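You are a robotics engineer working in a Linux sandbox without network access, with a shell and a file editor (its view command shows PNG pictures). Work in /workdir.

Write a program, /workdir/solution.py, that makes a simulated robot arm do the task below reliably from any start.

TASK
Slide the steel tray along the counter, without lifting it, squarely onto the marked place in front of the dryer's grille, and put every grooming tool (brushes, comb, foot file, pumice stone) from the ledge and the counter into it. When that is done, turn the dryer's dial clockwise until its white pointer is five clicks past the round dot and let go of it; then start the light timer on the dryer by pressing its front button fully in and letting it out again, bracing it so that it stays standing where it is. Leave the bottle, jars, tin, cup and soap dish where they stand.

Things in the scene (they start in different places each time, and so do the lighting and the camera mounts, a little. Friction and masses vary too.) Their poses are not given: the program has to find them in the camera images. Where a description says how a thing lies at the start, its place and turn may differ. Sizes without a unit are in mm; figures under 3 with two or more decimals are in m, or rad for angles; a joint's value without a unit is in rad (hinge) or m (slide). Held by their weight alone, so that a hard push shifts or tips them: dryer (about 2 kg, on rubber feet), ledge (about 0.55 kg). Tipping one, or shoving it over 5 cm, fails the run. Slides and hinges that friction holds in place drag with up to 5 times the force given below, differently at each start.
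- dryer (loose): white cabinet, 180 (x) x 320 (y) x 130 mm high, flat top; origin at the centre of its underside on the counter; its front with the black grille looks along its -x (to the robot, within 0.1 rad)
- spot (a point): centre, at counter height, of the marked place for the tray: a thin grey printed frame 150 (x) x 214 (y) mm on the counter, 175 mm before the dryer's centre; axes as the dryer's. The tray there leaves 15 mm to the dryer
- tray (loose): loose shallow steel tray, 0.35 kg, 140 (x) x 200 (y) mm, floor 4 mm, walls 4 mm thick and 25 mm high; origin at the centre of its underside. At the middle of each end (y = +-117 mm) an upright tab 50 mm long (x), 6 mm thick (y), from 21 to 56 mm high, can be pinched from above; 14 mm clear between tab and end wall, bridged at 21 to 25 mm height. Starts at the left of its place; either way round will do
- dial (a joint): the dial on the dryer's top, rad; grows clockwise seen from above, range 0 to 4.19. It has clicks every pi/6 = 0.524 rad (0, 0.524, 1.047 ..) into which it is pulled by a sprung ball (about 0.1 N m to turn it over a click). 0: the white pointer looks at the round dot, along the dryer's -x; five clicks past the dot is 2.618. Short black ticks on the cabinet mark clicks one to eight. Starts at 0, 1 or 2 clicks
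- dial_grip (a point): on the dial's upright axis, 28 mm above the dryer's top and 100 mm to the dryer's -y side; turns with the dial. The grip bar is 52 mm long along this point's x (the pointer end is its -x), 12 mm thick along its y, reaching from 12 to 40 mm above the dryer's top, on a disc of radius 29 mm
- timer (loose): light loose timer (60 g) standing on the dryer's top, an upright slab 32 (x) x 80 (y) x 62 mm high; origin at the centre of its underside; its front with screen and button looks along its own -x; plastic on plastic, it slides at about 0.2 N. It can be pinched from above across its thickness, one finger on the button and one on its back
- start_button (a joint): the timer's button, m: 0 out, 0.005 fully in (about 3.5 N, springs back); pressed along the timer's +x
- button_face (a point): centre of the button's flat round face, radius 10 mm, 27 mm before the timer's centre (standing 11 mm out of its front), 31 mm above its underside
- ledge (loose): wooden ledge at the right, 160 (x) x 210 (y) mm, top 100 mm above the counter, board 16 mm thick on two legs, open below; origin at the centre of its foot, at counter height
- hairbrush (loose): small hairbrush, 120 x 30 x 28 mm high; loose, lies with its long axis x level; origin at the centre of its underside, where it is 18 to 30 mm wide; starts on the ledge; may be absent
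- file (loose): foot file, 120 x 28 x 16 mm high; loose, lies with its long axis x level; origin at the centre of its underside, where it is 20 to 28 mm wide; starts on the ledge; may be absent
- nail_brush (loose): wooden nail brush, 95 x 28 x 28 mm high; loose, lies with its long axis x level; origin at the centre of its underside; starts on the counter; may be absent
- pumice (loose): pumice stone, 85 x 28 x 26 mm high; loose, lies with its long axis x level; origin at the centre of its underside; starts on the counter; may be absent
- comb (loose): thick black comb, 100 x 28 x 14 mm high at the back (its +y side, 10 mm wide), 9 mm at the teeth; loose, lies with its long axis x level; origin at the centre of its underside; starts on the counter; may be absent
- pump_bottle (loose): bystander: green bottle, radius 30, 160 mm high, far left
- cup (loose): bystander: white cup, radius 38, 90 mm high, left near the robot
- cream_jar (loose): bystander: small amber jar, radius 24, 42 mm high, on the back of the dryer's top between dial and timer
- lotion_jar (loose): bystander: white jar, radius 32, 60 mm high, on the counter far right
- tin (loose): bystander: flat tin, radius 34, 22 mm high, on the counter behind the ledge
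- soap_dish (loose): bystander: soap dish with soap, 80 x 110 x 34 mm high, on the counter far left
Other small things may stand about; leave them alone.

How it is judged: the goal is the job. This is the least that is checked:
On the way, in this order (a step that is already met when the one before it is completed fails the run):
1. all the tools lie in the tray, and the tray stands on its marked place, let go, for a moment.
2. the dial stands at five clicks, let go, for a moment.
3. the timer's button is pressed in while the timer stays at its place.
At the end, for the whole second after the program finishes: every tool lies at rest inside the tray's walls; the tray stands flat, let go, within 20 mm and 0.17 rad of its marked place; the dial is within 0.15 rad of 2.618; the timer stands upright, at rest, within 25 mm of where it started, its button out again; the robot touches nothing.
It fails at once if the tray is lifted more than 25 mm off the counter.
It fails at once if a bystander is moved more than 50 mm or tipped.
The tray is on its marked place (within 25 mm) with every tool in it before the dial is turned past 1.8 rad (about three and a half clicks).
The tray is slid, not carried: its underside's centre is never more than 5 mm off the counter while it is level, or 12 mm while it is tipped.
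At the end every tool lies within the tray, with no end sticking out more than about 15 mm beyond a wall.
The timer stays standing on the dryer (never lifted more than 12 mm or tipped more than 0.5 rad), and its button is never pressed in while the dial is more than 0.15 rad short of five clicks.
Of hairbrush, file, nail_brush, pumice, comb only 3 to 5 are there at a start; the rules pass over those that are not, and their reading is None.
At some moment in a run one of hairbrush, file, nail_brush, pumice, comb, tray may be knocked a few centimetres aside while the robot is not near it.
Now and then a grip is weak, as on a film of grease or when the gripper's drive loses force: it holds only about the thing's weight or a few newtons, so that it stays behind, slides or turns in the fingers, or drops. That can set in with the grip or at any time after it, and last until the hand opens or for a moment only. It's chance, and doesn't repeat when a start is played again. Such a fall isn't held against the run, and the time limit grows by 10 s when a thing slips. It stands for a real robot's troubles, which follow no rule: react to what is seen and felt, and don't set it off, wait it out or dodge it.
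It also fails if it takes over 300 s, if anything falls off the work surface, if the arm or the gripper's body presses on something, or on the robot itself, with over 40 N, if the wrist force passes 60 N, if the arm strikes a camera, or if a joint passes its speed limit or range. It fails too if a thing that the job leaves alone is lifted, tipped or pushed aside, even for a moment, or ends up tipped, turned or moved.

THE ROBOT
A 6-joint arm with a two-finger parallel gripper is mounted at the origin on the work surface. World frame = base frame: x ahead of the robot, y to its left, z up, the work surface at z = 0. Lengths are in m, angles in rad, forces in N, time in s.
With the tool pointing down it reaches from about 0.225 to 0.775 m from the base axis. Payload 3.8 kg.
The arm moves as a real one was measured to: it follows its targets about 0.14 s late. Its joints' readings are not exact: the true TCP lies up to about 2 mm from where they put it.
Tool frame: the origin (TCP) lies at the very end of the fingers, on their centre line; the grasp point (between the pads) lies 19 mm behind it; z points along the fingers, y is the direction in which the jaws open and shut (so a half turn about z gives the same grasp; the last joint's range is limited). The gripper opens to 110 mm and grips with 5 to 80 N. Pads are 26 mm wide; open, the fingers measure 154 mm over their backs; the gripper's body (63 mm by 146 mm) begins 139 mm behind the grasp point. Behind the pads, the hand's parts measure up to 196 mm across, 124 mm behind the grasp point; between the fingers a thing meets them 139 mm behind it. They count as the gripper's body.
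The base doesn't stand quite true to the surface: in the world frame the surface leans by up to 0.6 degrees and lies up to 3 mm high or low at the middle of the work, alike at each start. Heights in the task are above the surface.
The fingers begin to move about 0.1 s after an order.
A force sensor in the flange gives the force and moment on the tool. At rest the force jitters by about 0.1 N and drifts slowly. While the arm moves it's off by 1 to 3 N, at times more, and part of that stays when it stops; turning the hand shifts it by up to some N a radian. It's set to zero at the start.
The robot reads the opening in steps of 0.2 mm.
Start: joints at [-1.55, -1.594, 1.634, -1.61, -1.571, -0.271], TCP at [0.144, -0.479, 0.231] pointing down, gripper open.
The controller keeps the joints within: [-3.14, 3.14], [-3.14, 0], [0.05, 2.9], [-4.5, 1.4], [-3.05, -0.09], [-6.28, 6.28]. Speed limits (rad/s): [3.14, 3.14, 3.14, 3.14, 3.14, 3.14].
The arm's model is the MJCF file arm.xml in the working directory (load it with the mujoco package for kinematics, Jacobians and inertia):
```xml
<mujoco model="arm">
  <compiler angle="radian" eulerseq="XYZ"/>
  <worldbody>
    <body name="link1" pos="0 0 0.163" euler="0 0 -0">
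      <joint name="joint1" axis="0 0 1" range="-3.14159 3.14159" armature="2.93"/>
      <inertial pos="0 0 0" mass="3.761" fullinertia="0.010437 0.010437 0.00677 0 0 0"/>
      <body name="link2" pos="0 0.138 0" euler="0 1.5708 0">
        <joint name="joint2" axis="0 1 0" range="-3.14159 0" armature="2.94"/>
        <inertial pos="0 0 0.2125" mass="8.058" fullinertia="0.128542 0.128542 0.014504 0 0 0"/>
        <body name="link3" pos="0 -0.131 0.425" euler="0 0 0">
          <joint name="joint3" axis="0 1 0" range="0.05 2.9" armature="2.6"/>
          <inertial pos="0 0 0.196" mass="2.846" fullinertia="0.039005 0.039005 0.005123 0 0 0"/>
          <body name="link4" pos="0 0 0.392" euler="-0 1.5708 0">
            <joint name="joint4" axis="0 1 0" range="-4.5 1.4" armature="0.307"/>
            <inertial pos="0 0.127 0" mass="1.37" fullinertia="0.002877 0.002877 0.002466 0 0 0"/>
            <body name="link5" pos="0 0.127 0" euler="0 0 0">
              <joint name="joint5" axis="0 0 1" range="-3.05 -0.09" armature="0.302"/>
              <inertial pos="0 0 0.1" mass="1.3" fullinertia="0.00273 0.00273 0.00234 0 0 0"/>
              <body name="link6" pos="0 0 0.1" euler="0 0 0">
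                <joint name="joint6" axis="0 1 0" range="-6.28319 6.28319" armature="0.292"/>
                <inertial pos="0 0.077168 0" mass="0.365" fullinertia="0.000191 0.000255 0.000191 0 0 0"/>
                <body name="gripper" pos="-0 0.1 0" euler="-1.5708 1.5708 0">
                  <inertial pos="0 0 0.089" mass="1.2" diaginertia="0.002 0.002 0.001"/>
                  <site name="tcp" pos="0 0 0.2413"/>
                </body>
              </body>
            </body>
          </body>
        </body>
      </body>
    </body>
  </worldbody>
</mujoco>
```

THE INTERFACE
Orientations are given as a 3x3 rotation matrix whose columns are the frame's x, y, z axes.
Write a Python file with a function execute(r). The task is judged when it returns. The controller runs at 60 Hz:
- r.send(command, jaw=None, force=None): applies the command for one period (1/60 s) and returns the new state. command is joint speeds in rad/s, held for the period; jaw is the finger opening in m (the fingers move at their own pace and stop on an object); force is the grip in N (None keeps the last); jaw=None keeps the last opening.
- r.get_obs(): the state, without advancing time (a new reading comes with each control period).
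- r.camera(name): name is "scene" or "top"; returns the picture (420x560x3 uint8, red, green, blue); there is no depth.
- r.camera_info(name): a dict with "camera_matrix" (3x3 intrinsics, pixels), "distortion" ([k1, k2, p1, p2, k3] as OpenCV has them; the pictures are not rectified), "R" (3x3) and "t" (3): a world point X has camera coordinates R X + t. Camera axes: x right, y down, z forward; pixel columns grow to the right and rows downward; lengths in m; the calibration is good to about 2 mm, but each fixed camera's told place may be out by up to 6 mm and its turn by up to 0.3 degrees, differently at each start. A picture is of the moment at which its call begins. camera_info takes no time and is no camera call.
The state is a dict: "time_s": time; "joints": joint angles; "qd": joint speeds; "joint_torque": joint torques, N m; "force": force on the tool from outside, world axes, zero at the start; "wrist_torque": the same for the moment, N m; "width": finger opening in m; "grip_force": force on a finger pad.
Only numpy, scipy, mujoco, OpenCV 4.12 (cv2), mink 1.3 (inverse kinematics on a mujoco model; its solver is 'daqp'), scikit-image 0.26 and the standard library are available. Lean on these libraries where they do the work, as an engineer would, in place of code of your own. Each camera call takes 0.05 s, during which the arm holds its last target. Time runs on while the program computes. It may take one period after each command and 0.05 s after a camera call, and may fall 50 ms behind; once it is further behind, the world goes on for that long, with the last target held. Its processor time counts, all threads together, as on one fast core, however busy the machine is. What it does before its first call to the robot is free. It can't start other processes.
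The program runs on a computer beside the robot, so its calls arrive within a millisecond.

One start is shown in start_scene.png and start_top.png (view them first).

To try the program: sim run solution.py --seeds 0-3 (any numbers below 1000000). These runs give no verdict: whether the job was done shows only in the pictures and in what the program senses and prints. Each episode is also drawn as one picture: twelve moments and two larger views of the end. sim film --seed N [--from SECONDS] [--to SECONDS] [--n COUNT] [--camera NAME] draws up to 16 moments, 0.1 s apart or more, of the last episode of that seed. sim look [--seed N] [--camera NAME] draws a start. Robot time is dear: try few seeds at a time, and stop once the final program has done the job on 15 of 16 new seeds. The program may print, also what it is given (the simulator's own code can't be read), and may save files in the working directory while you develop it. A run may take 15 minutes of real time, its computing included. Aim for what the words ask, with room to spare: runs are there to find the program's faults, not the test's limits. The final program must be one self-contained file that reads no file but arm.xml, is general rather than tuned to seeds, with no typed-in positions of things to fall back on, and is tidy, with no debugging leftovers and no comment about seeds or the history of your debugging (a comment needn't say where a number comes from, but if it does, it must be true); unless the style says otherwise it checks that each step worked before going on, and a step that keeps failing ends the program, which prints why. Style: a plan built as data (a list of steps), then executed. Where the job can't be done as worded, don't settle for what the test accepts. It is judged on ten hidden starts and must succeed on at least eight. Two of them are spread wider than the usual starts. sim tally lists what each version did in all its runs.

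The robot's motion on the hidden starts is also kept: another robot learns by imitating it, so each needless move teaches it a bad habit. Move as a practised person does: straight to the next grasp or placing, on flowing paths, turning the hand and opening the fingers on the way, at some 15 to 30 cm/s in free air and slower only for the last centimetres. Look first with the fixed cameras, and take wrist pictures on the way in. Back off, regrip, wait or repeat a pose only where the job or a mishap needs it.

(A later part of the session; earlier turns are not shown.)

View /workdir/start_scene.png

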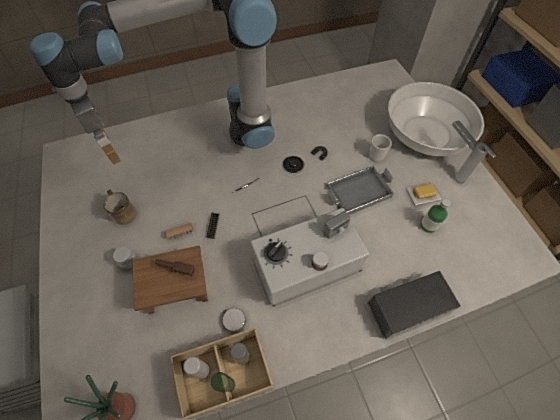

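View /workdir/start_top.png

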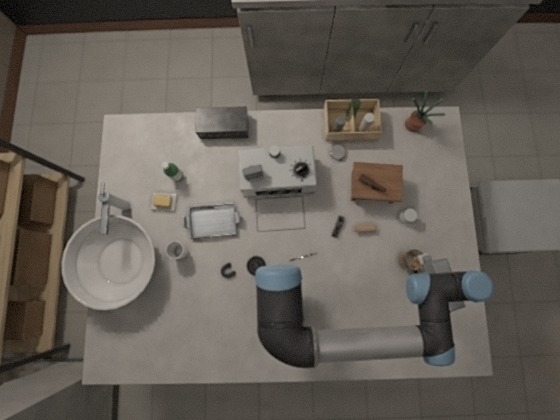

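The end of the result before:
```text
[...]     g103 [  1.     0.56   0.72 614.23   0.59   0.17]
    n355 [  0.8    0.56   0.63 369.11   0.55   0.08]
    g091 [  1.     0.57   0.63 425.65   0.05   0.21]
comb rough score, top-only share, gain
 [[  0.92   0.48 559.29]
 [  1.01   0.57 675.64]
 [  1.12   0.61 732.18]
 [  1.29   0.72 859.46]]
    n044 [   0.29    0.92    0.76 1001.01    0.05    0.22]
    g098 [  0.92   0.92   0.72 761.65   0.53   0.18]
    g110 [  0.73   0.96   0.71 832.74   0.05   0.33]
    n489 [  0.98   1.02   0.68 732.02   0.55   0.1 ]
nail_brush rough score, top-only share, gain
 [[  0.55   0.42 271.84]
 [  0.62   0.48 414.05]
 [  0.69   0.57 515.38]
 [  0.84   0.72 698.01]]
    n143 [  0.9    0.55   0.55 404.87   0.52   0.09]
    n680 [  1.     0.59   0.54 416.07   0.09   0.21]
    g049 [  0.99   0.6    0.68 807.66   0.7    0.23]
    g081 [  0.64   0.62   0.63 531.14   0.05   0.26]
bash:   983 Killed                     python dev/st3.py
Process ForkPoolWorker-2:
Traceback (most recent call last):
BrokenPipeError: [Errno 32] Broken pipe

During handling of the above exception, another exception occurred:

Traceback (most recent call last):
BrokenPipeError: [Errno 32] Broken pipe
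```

```bash
cd /workdir; ps aux | grep python | head; awk 'length>100{print FILENAME": "FNR": "$0}' solution.py; cat dev/st3.py; ls -la dev/*.pkl; sed -n 1075,1110p solution.py; free -g; nproc
```

```bash
cd /workdir; sed -n 1,700p solution.py
```

```text
agent     1027  0.0  0.0   4320  2664 ?        S    09:02   0:00 grep python
solution.py: 1089:         """A tool that left the hand over the tray and is seen nowhere else lies among the others."""
solution.py: 1095:         self.things[name] = Thing(name, np.r_[tray.to_world([0, y, 0])[:2], tray.pose[2]], TRAY_FLOOR)
import sys,glob,pickle,time; sys.path.insert(0,'/workdir')
from solution import *
from t5 import Still
from multiprocessing import Pool
from st2 import T
T['g055']['pumice']=T['g055'].pop('comb')
O={x[0][-8:-4]:x[2] for x in pickle.load(open('dev/st0.pkl','rb'))}
for x in pickle.load(open('dev/st1.pkl','rb')):
    t=x[0][-8:-4]; O[t]=x[2]; T[t]={n:x[2][n].pose[:2] for n in x[2].tools}
T['g088']['hairbrush']=0; T['g107']['pumice']=0
for x in pickle.load(open('dev/st4.pkl','rb'))+pickle.load(open('dev/st5.pkl','rb')):
    t=x[0][-8:-4]; O[t]=x[2]; T[t]={n:0 for n in x[2].tools}
for x in pickle.load(open('dev/st6.pkl','rb')): t=x[0][-8:-4]; O[t]=x[2]; T[t]={n:0 for n in x[2].tools}
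T['2317']['pumice']=0
def one(f):
    d=pickle.load(open(f,'rb')); J=Job(Still(d)); t=time.process_time(); V=J.look(shots=2); S=J.scene; tag=f[-8:-4]; S.survey(V,J.arm.hand()); S.last_seen={}; t=time.process_time()-t
    if tag in T:
        if set(S.tools)!=set(T[tag]): print(tag,'missing',set(T[tag])-set(S.tools),'extra',[(n,S[n].pose.round(2)) for n in set(S.tools)-set(T[tag])])
        for n,th in S.things.items():
            if n in O[tag].things:
                o=O[tag][n]; dd=np.linalg.norm(o.pose[:2]-th.pose[:2]); a=abs(wrap(o.pose[2]-th.pose[2],th.shape.period or 1e-9))
                if dd>(.012 if n in BYSTANDERS else .004) or a>.1: print(tag,n,'differs %.3f %.2f'%(dd,a),o.pose.round(2),th.pose.round(2))
    return f,t,S,V
if __name__=='__main__':
    R=Pool(4).map(one,sorted(f for f in glob.glob('data/[gr]*.pkl') if len(sys.argv)<2 or f[-8:-4] in sys.argv)); pickle.dump(R,open('/tmp/st.pkl','wb')); print('time',np.percentile([r[1] for r in R],[0,50,100]))
-rw-r--r-- 1 agent agent   32440305 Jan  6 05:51 dev/explore.pkl
-rw-r--r-- 1 agent agent  576058840 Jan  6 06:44 dev/st0.pkl
-rw-r--r-- 1 agent agent  895995720 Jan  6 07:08 dev/st1.pkl
-rw-r--r-- 1 agent agent  927994945 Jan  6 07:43 dev/st4.pkl
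-rw-r--r-- 1 agent agent  471999233 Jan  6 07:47 dev/st5.pkl
-rw-r--r-- 1 agent agent 2442431665 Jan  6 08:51 dev/st6.pkl
    def find_by_change(self, name, views, near, reach):
        """Look for a tool that may be turned over or hard to see, where the picture has changed."""
        cues = {view: view.change_from(self.backdrops[view.camera]) for view in views}

        def is_new(result):
            tool = result.thing
            seen = [cue[view.camera.mask(tool.hulls()) > view.hidden(self.surroundings(tool))]
                    for view, cue in cues.items()]
            changed = min((pixels.mean() for pixels in seen if len(pixels) > 40), default=0)
            return result.share > 0.13 and result.gain > 90 and changed > 0.28

        return self.find_again(name, views, near, reach, is_new, cues)

    def assume_in_tray(self, name, near):
        """A tool that left the hand over the tray and is seen nowhere else lies among the others."""
        tray = self["tray"]
        x, y, _ = tray.to_local(near)
        if abs(x) > TRAY_INSIDE[0] or abs(y) > TRAY_INSIDE[1] - 0.015:
            raise StepFailed(f"the {name} cannot be found")
        print(f"The {name} is not seen outside the tray, so it is taken to lie among the others.")
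        self.things[name] = Thing(name, np.r_[tray.to_world([0, y, 0])[:2], tray.pose[2]], TRAY_FLOOR)

    def track_in_tray(self, views):
        """Update the poses of the tools in the tray that clearly are not where they were laid."""
        for tool in [self[name] for name in self.tools if self[name].z == TRAY_FLOOR]:
            result = self.refine(tool, views, 1, lengthwise(0.024))
            if not result or result.visible < 0.45:
                continue
            if result.share < 0.05 or not has_tool_colours(result):
                if not self.find_by_change(tool.name, views, tool.origin, 0.04):
                    self.find_again(tool.name, views, tool.origin, 0.07, is_tool)
            elif result.share > 0.45 and result.thing.offset_from(tool)[0] > 0.019:
                self.things[tool.name] = result.thing


# --------------------------------------------------------------------------------------- the arm
               total        used        free      shared  buff/cache   available
Mem:               7           0           6           0           1           7
Swap:              0           0           0
4
```

```text
"""Slide the tray to the dryer, fill it with the grooming tools, set the dial and start the timer.

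Every thing is found by fitting a drawing of it to the pictures of the two fixed cameras, which are
first trued against each other and against the robot's fingers. The job is then laid out as a list
of steps (make_plan) and run (execute). Each step checks its result and is tried again if it failed.

Poses are in the counter's frame: the base frame, levelled to the counter. A thing's pose is
(x, y, yaw); the hand's is (x, y, z, yaw, pitch, roll), fingers down at zero pitch and roll.
"""
from collections import Counter
from copy import copy
from dataclasses import dataclass, replace
from itertools import product
from typing import Callable

import cv2
import mink
import mujoco
import numpy as np
from scipy.ndimage import gaussian_filter1d
from scipy.optimize import least_squares, minimize
from scipy.spatial.transform import Rotation

cv2.setNumThreads(1)

# ---------------------------------------------------------------------------------- cell and job

DT = 1 / 60
# The counter in the base frame, measured by touch: z = height + slope_x * x + slope_y * y.
COUNTER_HEIGHT, COUNTER_SLOPE_X, COUNTER_SLOPE_Y = -0.0037, 0.005, -0.002
LEVEL_R = Rotation.from_rotvec([COUNTER_SLOPE_Y, -COUNTER_SLOPE_X, 0]).as_matrix()
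LEVEL_T = np.array([0, 0, COUNTER_HEIGHT])
REACH = 0.77
WORK_AREA = (0.26, 0.78, -0.7, 0.7)  # x from, x to, y from, y to
CAMERA_BLUR = {"scene": 0.55, "top": 1.0}  # pixels

DRYER_TOP, LEDGE_TOP, TRAY_FLOOR = 0.130, 0.100, 0.004
DECKS = {DRYER_TOP: "dryer", LEDGE_TOP: "ledge", TRAY_FLOOR: "tray"}
SPOT_ON_DRYER, DIAL_ON_DRYER = np.array([-0.175, 0, 0]), np.array([-0.022, -0.100, DRYER_TOP])
TRAY_INSIDE = np.array([0.066, 0.096])  # half sizes
TAB_Y, TAB_THICKNESS = 0.117, 0.006
CLICK, TARGET_CLICKS, DIAL_BAR = np.pi / 6, 5, 0.012
TIMER_FREE, TIMER_PRESSED = 0.043, 0.038  # across timer and button, with the button out and in

# A finger's thickness at several heights above its tip (the last is its mount), and half its width.
FINGER_HEIGHTS = np.array([0, 0.020, 0.038, 0.085, 0.122, 0.147])
FINGER_THICKNESS = np.array([0.003, 0.013, 0.022, 0.036, 0.039, 0.043])
FINGER_HALF_WIDTH = 0.013

CRUISE, CREEP, SLIDE_SPEED, ACCELERATION = 0.29, 0.045, 0.16, 0.9
TURN_RADIUS = 0.17  # a turn of the hand counts as travel on this radius
BUMP_FORCE, TOUCH_FORCE, SLIDE_DRAG = 14.0, 7.0, 6.0
TOOL_GRIP, TRAY_GRIP, DIAL_GRIP, BUTTON_GRIP, LIGHT_GRIP = 25.0, 40.0, 20.0, 12.0, 6.0
COMB_GRIP = 10.0  # a harder grip can drive a fingertip in between the teeth
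SLIDE_MARGIN = 0.012  # between the sliding tray and what must stay put
TRIES = 5


class StepFailed(Exception):
    """A step did not have the effect it should have had; first_do lists steps to be redone."""

    def __init__(self, reason, first_do=()):
        super().__init__(reason)
        self.first_do = list(first_do)


# ---------------------------------------------------------------------------------------- shapes

def rot(angle):
    c, s = np.cos(angle), np.sin(angle)
    return np.array([[c, -s, 0], [s, c, 0], [0, 0, 1]])


def wrap(angle, period=2 * np.pi):
    return (angle + period / 2) % period - period / 2


def prism(outline, z0, z1):
    """An upright convex prism from its anticlockwise outline and two heights, all given in mm."""
    return np.array(outline, float) / 1000, z0 / 1000, z1 / 1000


def box(x0, x1, y0, y1, z0, z1):
    return prism([(x0, y0), (x1, y0), (x1, y1), (x0, y1)], z0, z1)


def drum(radius, z0, z1):
    angles = np.arange(12) * np.pi / 6
    return prism(1.02 * radius * np.c_[np.cos(angles), np.sin(angles)], z0, z1)


class Shape:
    """A solid made of prisms, with what is needed to draw it.

    period: the turn after which it looks the same; outlined: the parts whose tops it is searched
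    by; deck: the part on which other things stand.
    """

    def __init__(self, *parts, period=np.pi, outlined=None, deck=-1):
        self.parts, self.period = parts, period
        self.outlined = [parts[i] for i in outlined] if outlined else parts
        corners, self.spans, self.faces, normals, self.tops = [], [], [], [], []
        for outline, z0, z1 in parts:
            n, first = len(outline), len(corners)
            corners += [(*xy, z) for z in (z0, z1) for xy in outline]
            self.spans.append(slice(first, first + 2 * n))
            for i in range(n):
                j = (i + 1) % n
                self.faces.append(first + np.array([i, j, j + n, i + n]))
                normals.append((outline[j, 1] - outline[i, 1], outline[i, 0] - outline[j, 0], 0))
            self.tops.append(len(self.faces))
            self.faces.append(first + n + np.arange(n))
            normals.append((0, 0, 1))
        self.corners, self.normals = np.array(corners), np.array(normals)
        self.anchors = self.corners[[face[0] for face in self.faces]]
        self.part_of = np.searchsorted(self.tops, np.arange(len(self.faces)))
        self.deck = self.corners[self.faces[self.tops[deck]]]
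        self.low = np.array([self.corners[span].min(0) for span in self.spans])
        self.high = np.array([self.corners[span].max(0) for span in self.spans])
        self.half, self.height = np.abs(self.corners[:, :2]).max(0), self.corners[:, 2].max()
        self.radius = np.linalg.norm(self.corners[:, :2], axis=1).max()

    def shown(self, eye):
        """The faces turned to an eye, in the order in which to paint them."""
        beyond = self.low[:, None] >= self.high[None] - 1e-6
        covers = (beyond & (eye > self.low)[:, None]) | (
            beyond.transpose(1, 0, 2) & (eye < self.high)[:, None])
        covers = covers.any(-1).astype(int)
        depth = (covers - covers.T).sum(1)
        faces = np.flatnonzero(((eye - self.anchors) * self.normals).sum(1) > 0)
        return faces[np.argsort(depth[self.part_of[faces]], kind="stable")]


TRAY_WALLS = (box(-70, -66, -100, 100, 0, 25), box(66, 70, -100, 100, 0, 25),
              box(-66, 66, -100, -96, 0, 25), box(-66, 66, 96, 100, 0, 25))
# The four lines of the printed frame.
FRAME = [np.array(list(product(xs, ys, [0]))) / 1000 for side in (-1, 1) for xs, ys in
         (((73.5 * side, 76.5 * side), (-108.5, 108.5)), ((-75, 75), (105.5 * side, 108.5 * side)))]
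SHAPES = {
    "dryer": Shape(box(-90, 90, -160, 160, 0, 130)),
    "dial": Shape(drum(36, 0, 0.5), drum(29, 0.5, 12), box(-26, 26, -6, 6, 12, 40),
                  box(-26, 0, -3, 3, 40, 40.5), period=2 * np.pi, outlined=[1]),
    "timer": Shape(box(-27, -16, -9, 9, 22, 40), box(-16, 16, -40, 40, 0, 62),
                   period=2 * np.pi, outlined=[1]),
    "ledge": Shape(box(-75, 75, -93, -77, 0, 84), box(-75, 75, 77, 93, 0, 84),
                   box(-80, 80, -105, 105, 84, 100), outlined=[2]),
    "tray": Shape(box(-66, 66, -96, 96, 0, 4), *TRAY_WALLS,
                  box(-25, 25, -114, -100, 21, 25), box(-25, 25, 100, 114, 21, 25),
                  box(-25, 25, -120, -114, 21, 56), box(-25, 25, 114, 120, 21, 56),
                  outlined=[1, 2, 3, 4, 5, 6], deck=0),
    "tray_walls": Shape(*TRAY_WALLS),
    "hairbrush": Shape(box(-60, 0, -9, 9, 12, 25), box(0, 60, -15, 15, 0, 27), period=2 * np.pi),
    "file": Shape(box(-60, 0, -10, 10, 0, 16), box(0, 60, -14, 14, 0, 16), period=2 * np.pi),
    "comb": Shape(box(-50, 50, -14, 14, 0, 12)),
    "nail_brush": Shape(box(-47.5, 47.5, -14, 14, 0, 28)),
    "pumice": Shape(prism([(-42.5, -8), (-36, -14), (36, -14), (42.5, -8), (42.5, 8), (36, 14),
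                           (-36, 14), (-42.5, 8)], 0, 23)),
    "cream_jar": Shape(drum(24, 0, 42), period=0),
    "lotion_jar": Shape(drum(32, 0, 60), period=0),
    "cup": Shape(drum(38, 0, 90), period=0),
    "pump_bottle": Shape(drum(30, 0, 115), drum(16, 115, 160), period=0, outlined=[0]),
    "soap_dish": Shape(box(-40, 40, -55, 55, 0, 14), box(-22, 22, -35, 35, 14, 34), outlined=[1]),
}
TOOLS = ("file", "hairbrush", "comb", "pumice", "nail_brush")  # in the order they are taken
BYSTANDERS = ("cream_jar", "lotion_jar", "cup", "pump_bottle", "soap_dish")
# Where a fit starts from, for things whose rough pose can be off or the wrong way round.
STARTS = {
    "file": [(0, 0, 0), (0, 0, np.pi)],
    "hairbrush": list(product((-0.005, 0.005), (-0.012, -0.006, 0, 0.006, 0.012),
                              np.add.outer((0, np.pi), (-0.2, -0.07, 0.07, 0.2)).ravel())),
    "tray": list(product((-0.01, -0.005, 0, 0.005, 0.01), (-0.005, 0, 0.005), (0,))),
    "pumice": list(product((-0.005, 0.005), (-0.008, 0, 0.008), (-0.1, 0.1))),
}
# Where along their length the tools with a handle may be pinched, the best place first.
PINCH_AT = {"hairbrush": (0.012, 0.025, 0.04, -0.015, -0.035),
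            "file": (0.008, 0.025, 0.04, -0.015, -0.035)}
# Room to leave round a thing beyond its shape, for the error in where it was seen.
DOUBT = {"lotion_jar": 0.007, "cup": 0.008, "pump_bottle": 0.01, "soap_dish": 0.006,
         "cream_jar": 0.002, "ledge": 0.002, "dryer": 0.002, "timer": 0.002}


@dataclass
class Thing:
    name: str
    pose: np.ndarray  # x, y, yaw
    z: float = 0.0  # height of its underside

    @property
    def shape(self):
        return SHAPES[self.name]

    @property
    def origin(self):
        return np.array([*self.pose[:2], self.z])

    def to_world(self, points):
        return np.asarray(points) @ rot(self.pose[2]).T + self.origin

    def to_local(self, points):
        return (np.asarray(points) - self.origin) @ rot(self.pose[2])

    def hulls(self):
        corners = self.to_world(self.shape.corners)
        return [corners[span] for span in self.shape.spans]

    def outside(self, points):
        """How far points lie outside the rectangle that bounds the thing, seen from above."""
        return (np.abs(self.to_local(points)[..., :2]) - self.shape.half).max(-1)

    def distance(self, points):
        """The signed distance of points from the thing."""
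        local, low, high = self.to_local(points)[..., None, :], self.shape.low, self.shape.high
        gaps = np.maximum(low - local, local - high)
        if not self.shape.period:
            radial = np.hypot(local[..., 0], local[..., 1]) - high[:, 0]
            gaps = np.stack([radial, gaps[..., 2]], -1)
        return (np.linalg.norm(np.maximum(gaps, 0), axis=-1) + np.minimum(gaps.max(-1), 0)).min(-1)

    def offset_from(self, other):
        """(distance, angle) between this pose and another's, either way round."""
        return (np.linalg.norm(self.pose[:2] - other.pose[:2]),
                abs(wrap(self.pose[2] - other.pose[2], np.pi)))


# --------------------------------------------------------------------------------------- cameras

class Camera:
    """A fixed camera, with a correction (turn, shift) to its told mounting."""

    def __init__(self, info, blur):
        self.focal = info["camera_matrix"][0, 0]
        self.matrix, self.distortion = info["camera_matrix"], np.asarray(info["distortion"], float)
        self.told_R = info["R"] @ LEVEL_R
        self.told_eye = LEVEL_R.T @ (-info["R"].T @ info["t"] - LEVEL_T)
        self.blur = blur
        self.correct(np.zeros(6))

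    def correct(self, correction):
        self.R = Rotation.from_rotvec(correction[:3]).as_matrix() @ self.told_R
        self.eye = self.told_eye + correction[3:]

    def project(self, points):
        p = (points - self.eye) @ self.R.T
        xy = p[..., :2] / np.maximum(p[..., 2:], 0.05)
        r2 = np.minimum((xy * xy).sum(-1, keepdims=True), 2.0)
        k1, k2, _, _, k3 = self.distortion
        return xy * (1 + r2 * (k1 + r2 * (k2 + r2 * k3))) * self.focal + self.matrix[:2, 2]

    def mask(self, hulls):
        """The pixels covered by the convex hulls of some sets of points."""
        mask = np.zeros((420, 560), np.uint8)
        for hull in hulls:
            fill_hull(mask, self.project(hull), 1)
        return mask


def fill_hull(image, pixels, value):
    hull = cv2.convexHull(np.round(pixels * 16).astype(np.int32))
    cv2.fillConvexPoly(image, hull, value, shift=4)


def grow(mask, pixels):
    return cv2.dilate(mask, cv2.getStructuringElement(cv2.MORPH_ELLIPSE, (2 * pixels + 1,) * 2))


def sample(image, pixels):
    pixels = pixels.astype(np.float32)
    return cv2.remap(image, pixels[..., 0], pixels[..., 1], cv2.INTER_LINEAR,
                     borderMode=cv2.BORDER_REPLICATE)


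def warmth(rgb):
    return (rgb[..., 0] - rgb[..., 2]) / (rgb[..., 0] + rgb[..., 2] + 0.05)


def grid(area, step, z):
    x, y = np.meshgrid(np.arange(*area[:2], step), np.arange(*area[2:], step))
    return np.dstack([x, y, np.full_like(x, z)])


class View:
    """One picture, scaled so that the counter is white, and the part of it that the arm hides."""

    def __init__(self, camera, picture, arm_hulls):
        self.camera = camera
        self.arm = camera.mask(arm_hulls)
        pixels = camera.project(grid(WORK_AREA, 0.025, 0))
        counter = sample(picture, pixels)[sample(self.arm, pixels) == 0]
        self.rgb = picture.astype(np.float32) / np.median(counter, axis=0).astype(np.float32)
        light = np.log(cv2.cvtColor(self.rgb, cv2.COLOR_RGB2GRAY) + 0.08)
        self.detail = cv2.GaussianBlur(light, (0, 0), 0.7) - cv2.GaussianBlur(light, (0, 0), 2.5)

    def hidden(self, things):
        return grow(self.camera.mask([h for thing in things for h in thing.hulls()]), 1) | self.arm

    def change_from(self, backdrop):
        """How much each pixel differs from an earlier picture, 0 to 1, soft shadows left aside."""
        ratio = cv2.GaussianBlur(np.log((self.rgb + 0.15) / (backdrop + 0.15)), (0, 0), 0.8)
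        ratio = np.clip(128 + 200 * ratio, 0, 255).astype(np.uint8)
        sharp = cv2.absdiff(ratio, cv2.medianBlur(ratio, 31)).max(-1)
        return ramp(sharp.astype(np.float32) / 200, 0.03, 0.15)


def likeness(thing, before, now):
    """How well a thing's picture matches an earlier one from the same camera, up to 1.

    0 if it matches better at another place; None if the arm hides too much of it.
    """
    outline, reach = grow(now.camera.mask(thing.hulls()), 2), 20
    used = outline > grow(before.arm | now.arm, 2)
    if used.sum() <= 0.45 * outline.sum():
        return None
    x, y, w, h = cv2.boundingRect(outline)
    window = np.s_[y:y + h, x:x + w]
    around = np.pad(now.detail, reach, mode="reflect")[y:y + h + 2 * reach, x:x + w + 2 * reach]
    match = cv2.matchTemplate(around, before.detail[window], cv2.TM_CCORR_NORMED,
                              mask=used[window].astype(np.uint8))
    in_place = match[reach - 1:reach + 2, reach - 1:reach + 2].max()
    return 0.0 if match.max() > max(in_place, 0.5) + 0.03 else in_place


# ------------------------------------------------------------------------------- finding a thing

def ramp(value, low, high):
    return np.clip((value - low) / (high - low), 0, 1)


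def colour_cue(name, rgb):
    """How much each pixel has the colour of a thing's top, from 0 to 1."""
    light, warm = rgb.mean(-1), warmth(rgb)
< truncated lines 331-412 >
...s - points[at], axis=-1) < apart] = -1
    return found


def cast(points, light, z):
    """Where a light throws the shadows of points on the level plane at height z."""
    return points + (points - light) * (points[..., 2:] - z) / (light[..., 2:] - points[..., 2:])


class Patch:
    """The pixels round a thing in one view, and how well a drawing of the thing explains them.

    Each face, the shadow and the ground get the colour that suits the picture best, though sides
    and shadows are drawn towards a darker shade of their tops and of the ground.
    """
    FINE, MARGIN = 4, 6
    # BEYOND: the counter beyond a support's edge; MARKED: print on it, or the support's shadow.
    GROUND, BEYOND, SHADOW, MARKED, SHADED_TOP, FIRST_FACE = range(6)
    SHADE, SHADE_WEIGHT = 0.75, 2.0
    # From red, green, blue to lightness and two tints, each in units of its usual misfit.
    WHITEN = np.array([[1, 1, 1], [3, 0, -3], [-1, 2, -1]]).T / 3 / 0.05

    def __init__(self, view, thing, light, others, support, spot):
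        self.camera, self.light = view.camera, light
        body = view.camera.mask(thing.hulls())
        region = grow(body, self.MARGIN)
        x, y, w, h = cv2.boundingRect(region)
        window = np.s_[y:y + h, x:x + w]
        if thing.name == "tray":
            body = view.camera.mask(replace(thing, name="tray_walls").hulls())
        body, hidden = body[window], view.hidden(others)[window]
        self.corner, self.size = np.array([x, y]), body.shape
        self.visible = (body > hidden).sum() / max(body.sum(), 1)
        self.used = region[window] > hidden
        self.rgb = view.rgb[window][self.used] @ self.WHITEN
        self.weight = np.ones(len(self.rgb))
        self.slopes = np.argwhere(self.used) / self.size - 0.5
        self.cells = np.arange(body.size).reshape(self.size)
        self.cells = self.cells.repeat(self.FINE, axis=0).repeat(self.FINE, axis=1)
        self.ground, self.beyond, self.overcast = np.zeros((3, *self.cells.shape), np.uint8)
        if support:
            self.beyond[:] = self.BEYOND
            self.shade(self.beyond, support, 0.0, self.MARKED)
            fill_hull(self.beyond, self.fine(support.to_world(support.shape.deck)), 0)
        elif spot:
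            for strip in FRAME:
                fill_hull(self.beyond, self.fine(spot.to_world(strip)), self.MARKED)
        self.counter = self.BEYOND if support else self.GROUND
        top = thing.z + thing.shape.height
        for other in others:
            if other.z + other.shape.height > thing.z + 0.005:
                self.shade(self.ground, other, thing.z)
            if len(thing.shape.parts) == 1 and other.z + other.shape.height > top + 0.02:
                self.shade(self.overcast, other, top)

    def fine(self, points):
        return (self.camera.project(points) - self.corner + 0.5) * self.FINE - 0.5

    def shade(self, labels, thing, z, label=SHADOW):
        corners = np.maximum(thing.to_world(thing.shape.corners), [-9, -9, z])
        shadow = self.fine(cast(corners, self.light, z))
        for span in thing.shape.spans:
            fill_hull(labels, shadow[span], label)

    def misfit(self, thing):
        """The picture less the drawing, and the strain in the ties between the drawing's colours.

        With None for the thing, the bare ground is drawn.
        """
        labels, shown = self.ground.copy(), []
        if thing:
            self.shade(labels, thing, thing.z)
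        np.copyto(labels, self.beyond, where=self.beyond > 0)
        if thing:
            shape = thing.shape
            pixels = np.round(self.fine(thing.to_world(shape.corners)) * 16).astype(np.int32)
            shown = shape.shown(thing.to_local(self.camera.eye))
            for label, face in enumerate(shown, self.FIRST_FACE):
                cv2.fillConvexPoly(labels, pixels[shape.faces[face]], label, shift=4)
            label_of = np.zeros(len(shape.faces), int)
            label_of[shown] = np.arange(len(shown)) + self.FIRST_FACE
            tops = label_of[shape.tops]
            labels[(labels == tops[0]) & (self.overcast > 0)] = self.SHADED_TOP
        n = len(shown) + self.FIRST_FACE
        cover = np.bincount((self.cells * n + labels).ravel(), minlength=self.used.size * n)
        cover = cover.reshape(*self.size, n).astype(np.float32) / self.FINE ** 2
        cover = cv2.GaussianBlur(cover, (5, 5), self.camera.blur)[self.used]
        basis = np.hstack([cover, cover[:, :self.SHADED_TOP].sum(1, keepdims=True) * self.slopes])
        ties = np.zeros((n + 2, n + 2))
        ties[self.SHADOW, [self.SHADOW, self.GROUND]] = 1, -self.SHADE
        ties[self.MARKED, [self.MARKED, self.counter]] = 1, -self.SHADE
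        if thing:
            ties[self.SHADED_TOP, [self.SHADED_TOP, tops[0]]] = 1, -self.SHADE ** 1.5
            sides = shown[shape.normals[shown, 2] == 0]
            ties[label_of[sides], label_of[sides]] = 1
            ties[label_of[sides], tops[shape.part_of[sides]]] = -self.SHADE
        ties *= self.SHADE_WEIGHT
        weighted = basis.T * self.weight
        colours = np.linalg.solve(weighted @ basis + ties.T @ ties + 1e-3 * np.eye(n + 2),
                                  weighted @ self.rgb)
        if thing:
            self.top_colours = colours[tops] @ np.linalg.inv(self.WHITEN)
            self.lightness = colours[tops[0], 0] / max(colours[self.GROUND, 0], 1.0)
        return self.rgb - basis @ colours, ties @ colours


@dataclass
class Fit:
    thing: Thing
    gain: float  # how much better the picture is explained with the thing than without
    share: float  # that gain as a share of all there was to explain
    colours: np.ndarray  # of the top of each part
    visible: float  # the share of the thing that its best view shows
    rest: float  # the loss per pixel that is left
    lightness: float  # of the top against the ground, in the view that has the least sheen


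def fit(thing, views, light, others, support, spot, rounds, starts):
    """Refine a thing's pose by Gauss-Newton steps on a Cauchy loss; None if no view shows it.

    starts: shifts and turns, in the thing's own frame; the descent begins at the best two.
    """
    patches = [Patch(view, thing, light, others, support, spot) for view in views]
    if max(patch.visible for patch in patches) < 0.3:
        return None
    patches = [patch for patch in patches if patch.visible > 0.12]
    steps = np.diag([0.0015, 0.0015, 0.002 / thing.shape.radius])[:3 if thing.shape.period else 2]

    def judge(pose):
        """The loss, and the misfit of each patch's pixels."""
        drawn = None if pose is None else replace(thing, pose=pose)
        misfits, strains = zip(*(patch.misfit(drawn) for patch in patches))
        loss = np.log1p((np.vstack(misfits) ** 2).sum(1)).sum()
        return loss + 0.3 * (np.vstack(strains) ** 2).sum(), misfits

    def reweigh(misfits):
        for patch, misfit in zip(patches, misfits):
            patch.weight = 1 / (1 + (misfit ** 2).sum(1) / 4)

    def descend(pose, misfits):
        for turn in range(rounds + 1):
            reweigh(misfits)
            loss, misfits = judge(pose)
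            if turn == rounds:
                break
            root = np.sqrt(np.concatenate([patch.weight for patch in patches]))[:, None]
            here, sign = root * np.vstack(misfits), (-1) ** turn
            slopes = np.array([(root * np.vstack(judge(pose + sign * step)[1]) - here).ravel()
                               for step in steps])
            move = -sign * np.linalg.lstsq(slopes.T, here.ravel(), rcond=None)[0]
            move = move @ steps / max(1, np.abs(move).max() / 2)
            trials = [(*judge(pose + k * move), pose + k * move) for k in (1, 2.5)]
            loss, misfits, pose = min(trials + [(loss, misfits, pose)], key=lambda trial: trial[0])
        colours = np.average([p.top_colours for p in patches], 0, [p.visible ** 2 for p in patches])
        return Fit(replace(thing, pose=pose), bare - loss, 1 - loss / bare, colours,
                   max(patch.visible for patch in patches), loss / len(np.vstack(misfits)),
                   min(patch.lightness for patch in patches if patch.visible >= 0.3))

    poses = thing.pose + np.array(starts) @ rot(thing.pose[2]).T
    trials = sorted([(*judge(pose), pose) for pose in poses], key=lambda trial: trial[0])
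    reweigh(judge(None)[1])
    bare = judge(None)[0]
    return max((descend(pose, misfits) for _, misfits, pose in trials[:2]), key=lambda f: f.gain)


def best_of(score, options, steps, tries=70):
    """The option with the highest score, polished; score takes many options at once."""
    start = options[score(options).argmax()]
    simplex = start + np.vstack([0 * start, np.diag(steps)])
    return minimize(lambda x: -score(x[None])[0], start, method="Nelder-Mead",
                    options=dict(initial_simplex=simplex, maxfev=tries)).x


def rectangle(half_x, half_y, count):
    """Points round a level rectangle, and the outward direction at each."""
    along = np.linspace(-0.95, 0.95, count)[:, None]
    outward = np.repeat([[1, 0, 0], [0, 1, 0], [-1, 0, 0], [0, -1, 0]], count, axis=0)
    points = outward + np.tile(along, (4, 1)) * (outward @ rot(np.pi / 2))
    return points * [half_x, half_y, 0], outward


def find_light(views, things):
    """The place of the main light: the one that explains the shadows of boxes and drums."""
    rims, outward = [], []
    for thing in things:
        points, normals = rectangle(*thing.shape.half, 12 if thing.shape.period else 6)
        if not thing.shape.period:
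            normals = points / np.linalg.norm(points, axis=1, keepdims=True)
            points = normals * thing.shape.half[0]
        rims.append(thing.to_world(points + [0, 0, thing.shape.outlined[-1][2]]))
        outward.append(normals @ rot(thing.pose[2]).T)
    rims, outward = np.vstack(rims), np.vstack(outward)
    pictures = [cv2.morphologyEx(cv2.blur(view.rgb.mean(-1), (3, 3)), cv2.MORPH_CLOSE,
                                 np.ones((5, 5), np.uint8)) for view in views]  # without thin lines
    for view, picture in zip(views, pictures):
        picture[view.hidden(things) > 0] = np.nan

    def lights(options):
        run, height = options[:, :2], np.clip(options[:, 2:], 0.9, 2.5)
        return np.c_[rims[:, :2].mean(0) - run * height, height]

    def contrast(options, steps=(0.003, 0.007)):
        edges, total = cast(rims, lights(options)[:, None], 0.0), 0
        for (view, picture), step in product(zip(views, pictures), steps):
            lit, shaded = (sample(picture, view.camera.project(edges + side * step * outward))
                           for side in (1, -1))
            total += np.nansum(np.clip(lit - shaded, -0.2, 0.2), axis=1)
        return total

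    runs = np.arange(-1, 1.01, 0.07)
    rough = np.array(list(product(runs, runs, [1.5])))
    rough = rough[np.argsort(contrast(rough, [0.007]))[-6:]]
    near = np.array(list(product((-0.025, 0, 0.025), (-0.025, 0, 0.025), (-0.3, 0, 0.3))))
    best = best_of(contrast, (rough[:, None] + near).reshape(-1, 3), [0.02, 0.02, 0.15])
    return lights(best[None])[0]


def fit_marked_place(view, dial, yaws, others):
    """The pose of the printed frame: the one, in keeping with the dial's place, that puts it on
    thin dark lines."""
    ridges = cv2.morphologyEx(view.rgb.mean(-1), cv2.MORPH_BLACKHAT, np.ones((5, 5), np.uint8))
    ridges = cv2.GaussianBlur(np.minimum(ridges, 0.3), (0, 0), 0.8) * (1 - view.hidden(others))
    outline = rectangle(0.075, 0.107, 30)[0]
    outline = outline[outline[:, 0] < 0.06]  # the far side is too near the dryer's dark foot

    def by_dial(yaw):
        return np.r_[(dial.origin + rot(yaw) @ (SPOT_ON_DRYER - DIAL_ON_DRYER))[:2], yaw]

    def merit(poses):
        points = np.array([outline @ rot(yaw).T + [x, y, 0] for x, y, yaw in poses])
        discord = ((poses - [by_dial(yaw) for yaw in poses[:, 2]]) ** 2).sum(1)
        return sample(ridges, view.camera.project(points)).mean(1) - 300 * discord

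    shifts = list(product(*[np.linspace(-0.006, 0.006, 5)] * 2, [0]))
    return best_of(merit, np.vstack([by_dial(yaw) + shifts for yaw in yaws]), [0.002, 0.002, 0.02])


def hand_hulls(position, R, width):
    """The two fingers, their two mounts and the gripper's body, each as world points."""
    sides = (-FINGER_HALF_WIDTH, FINGER_HALF_WIDTH)
    profile = list(zip(FINGER_HEIGHTS[:-1], FINGER_THICKNESS))
    finger = np.array([(x, width / 2 + y, -h) for x in sides for h, back in profile
                       for y in (0, back)])
    mount = np.array(list(product((-0.016, 0.016), width / 2 + np.array([0.005, 0.043]),
                                  (-0.12, -0.16))))
    body = np.array(list(product((-0.032, 0.032), (-0.073, 0.073), (-0.158, -0.235))))
    parts = [finger, finger * [1, -1, 1], mount, mount * [1, -1, 1], body]
    return [position + part @ R.T for part in parts]


def sight_fingers(view, position, R, width):
    """(point, pixel): a point between the fingers and where it is seen; None if that is unclear."""
    camera, fine = view.camera, 5
    hulls = hand_hulls(position, R, width)
    pixels = [camera.project(hull) for hull in hulls[:2]]
    corner = np.floor(np.vstack(pixels).min(0)) - 10
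    size = (np.ceil(np.vstack(pixels).max(0)) + 11 - corner).astype(int)
    drawing = np.zeros(size[::-1] * fine, np.uint8)
    for outline in pixels:
        fill_hull(drawing, (outline - corner + 0.5) * fine - 0.5, 1)
    drawing = cv2.GaussianBlur(drawing.astype(np.float32), (0, 0), fine * (camera.blur + 0.1))
    used = np.argwhere(grow(view.camera.mask(hulls[:2]), 5) > grow(view.camera.mask(hulls[2:]), 5))
    rgb, at = view.rgb[tuple(used.T)], (used[:, ::-1] - corner + 0.5) * fine - 0.5
    shading = np.c_[np.ones(len(used)), (used - used.mean(0)) / 20]

    def unexplained(drawn):
        basis = np.hstack([shading, shading * drawn[:, None]])
        return (rgb - basis @ np.linalg.lstsq(basis, rgb, rcond=None)[0]).var() / rgb.var(0).mean()

    shift = np.zeros(2)
    for step in (1.0, 0.2):
        shifts = shift + step * np.array(list(product(range(-4, 5), repeat=2)))
        errors = [unexplained(drawn) for drawn in sample(drawing, at - fine * shifts[:, None])]
        shift = shifts[np.argmin(errors)]
    point = position - 0.03 * R[:, 2]
    return (point, camera.project(point) + shift) if min(errors) < 0.2 else None


def true_cameras(cameras, landmarks, sightings):
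    """Correct the cameras' mountings so that they agree with each other and with the robot.

    landmarks: for each, the point at which each camera puts it; sightings: (camera, point, pixel).
    """
    pixels = [[camera.project(p) for camera, p in zip(cameras, points)] for points in landmarks]
    start = np.mean(landmarks, axis=1)
    spread = np.tile([0.0025] * 3 + [0.003] * 3, len(cameras))

    def residuals(x):
        for camera, correction in zip(cameras, (x[:len(spread)] * spread).reshape(-1, 6)):
```

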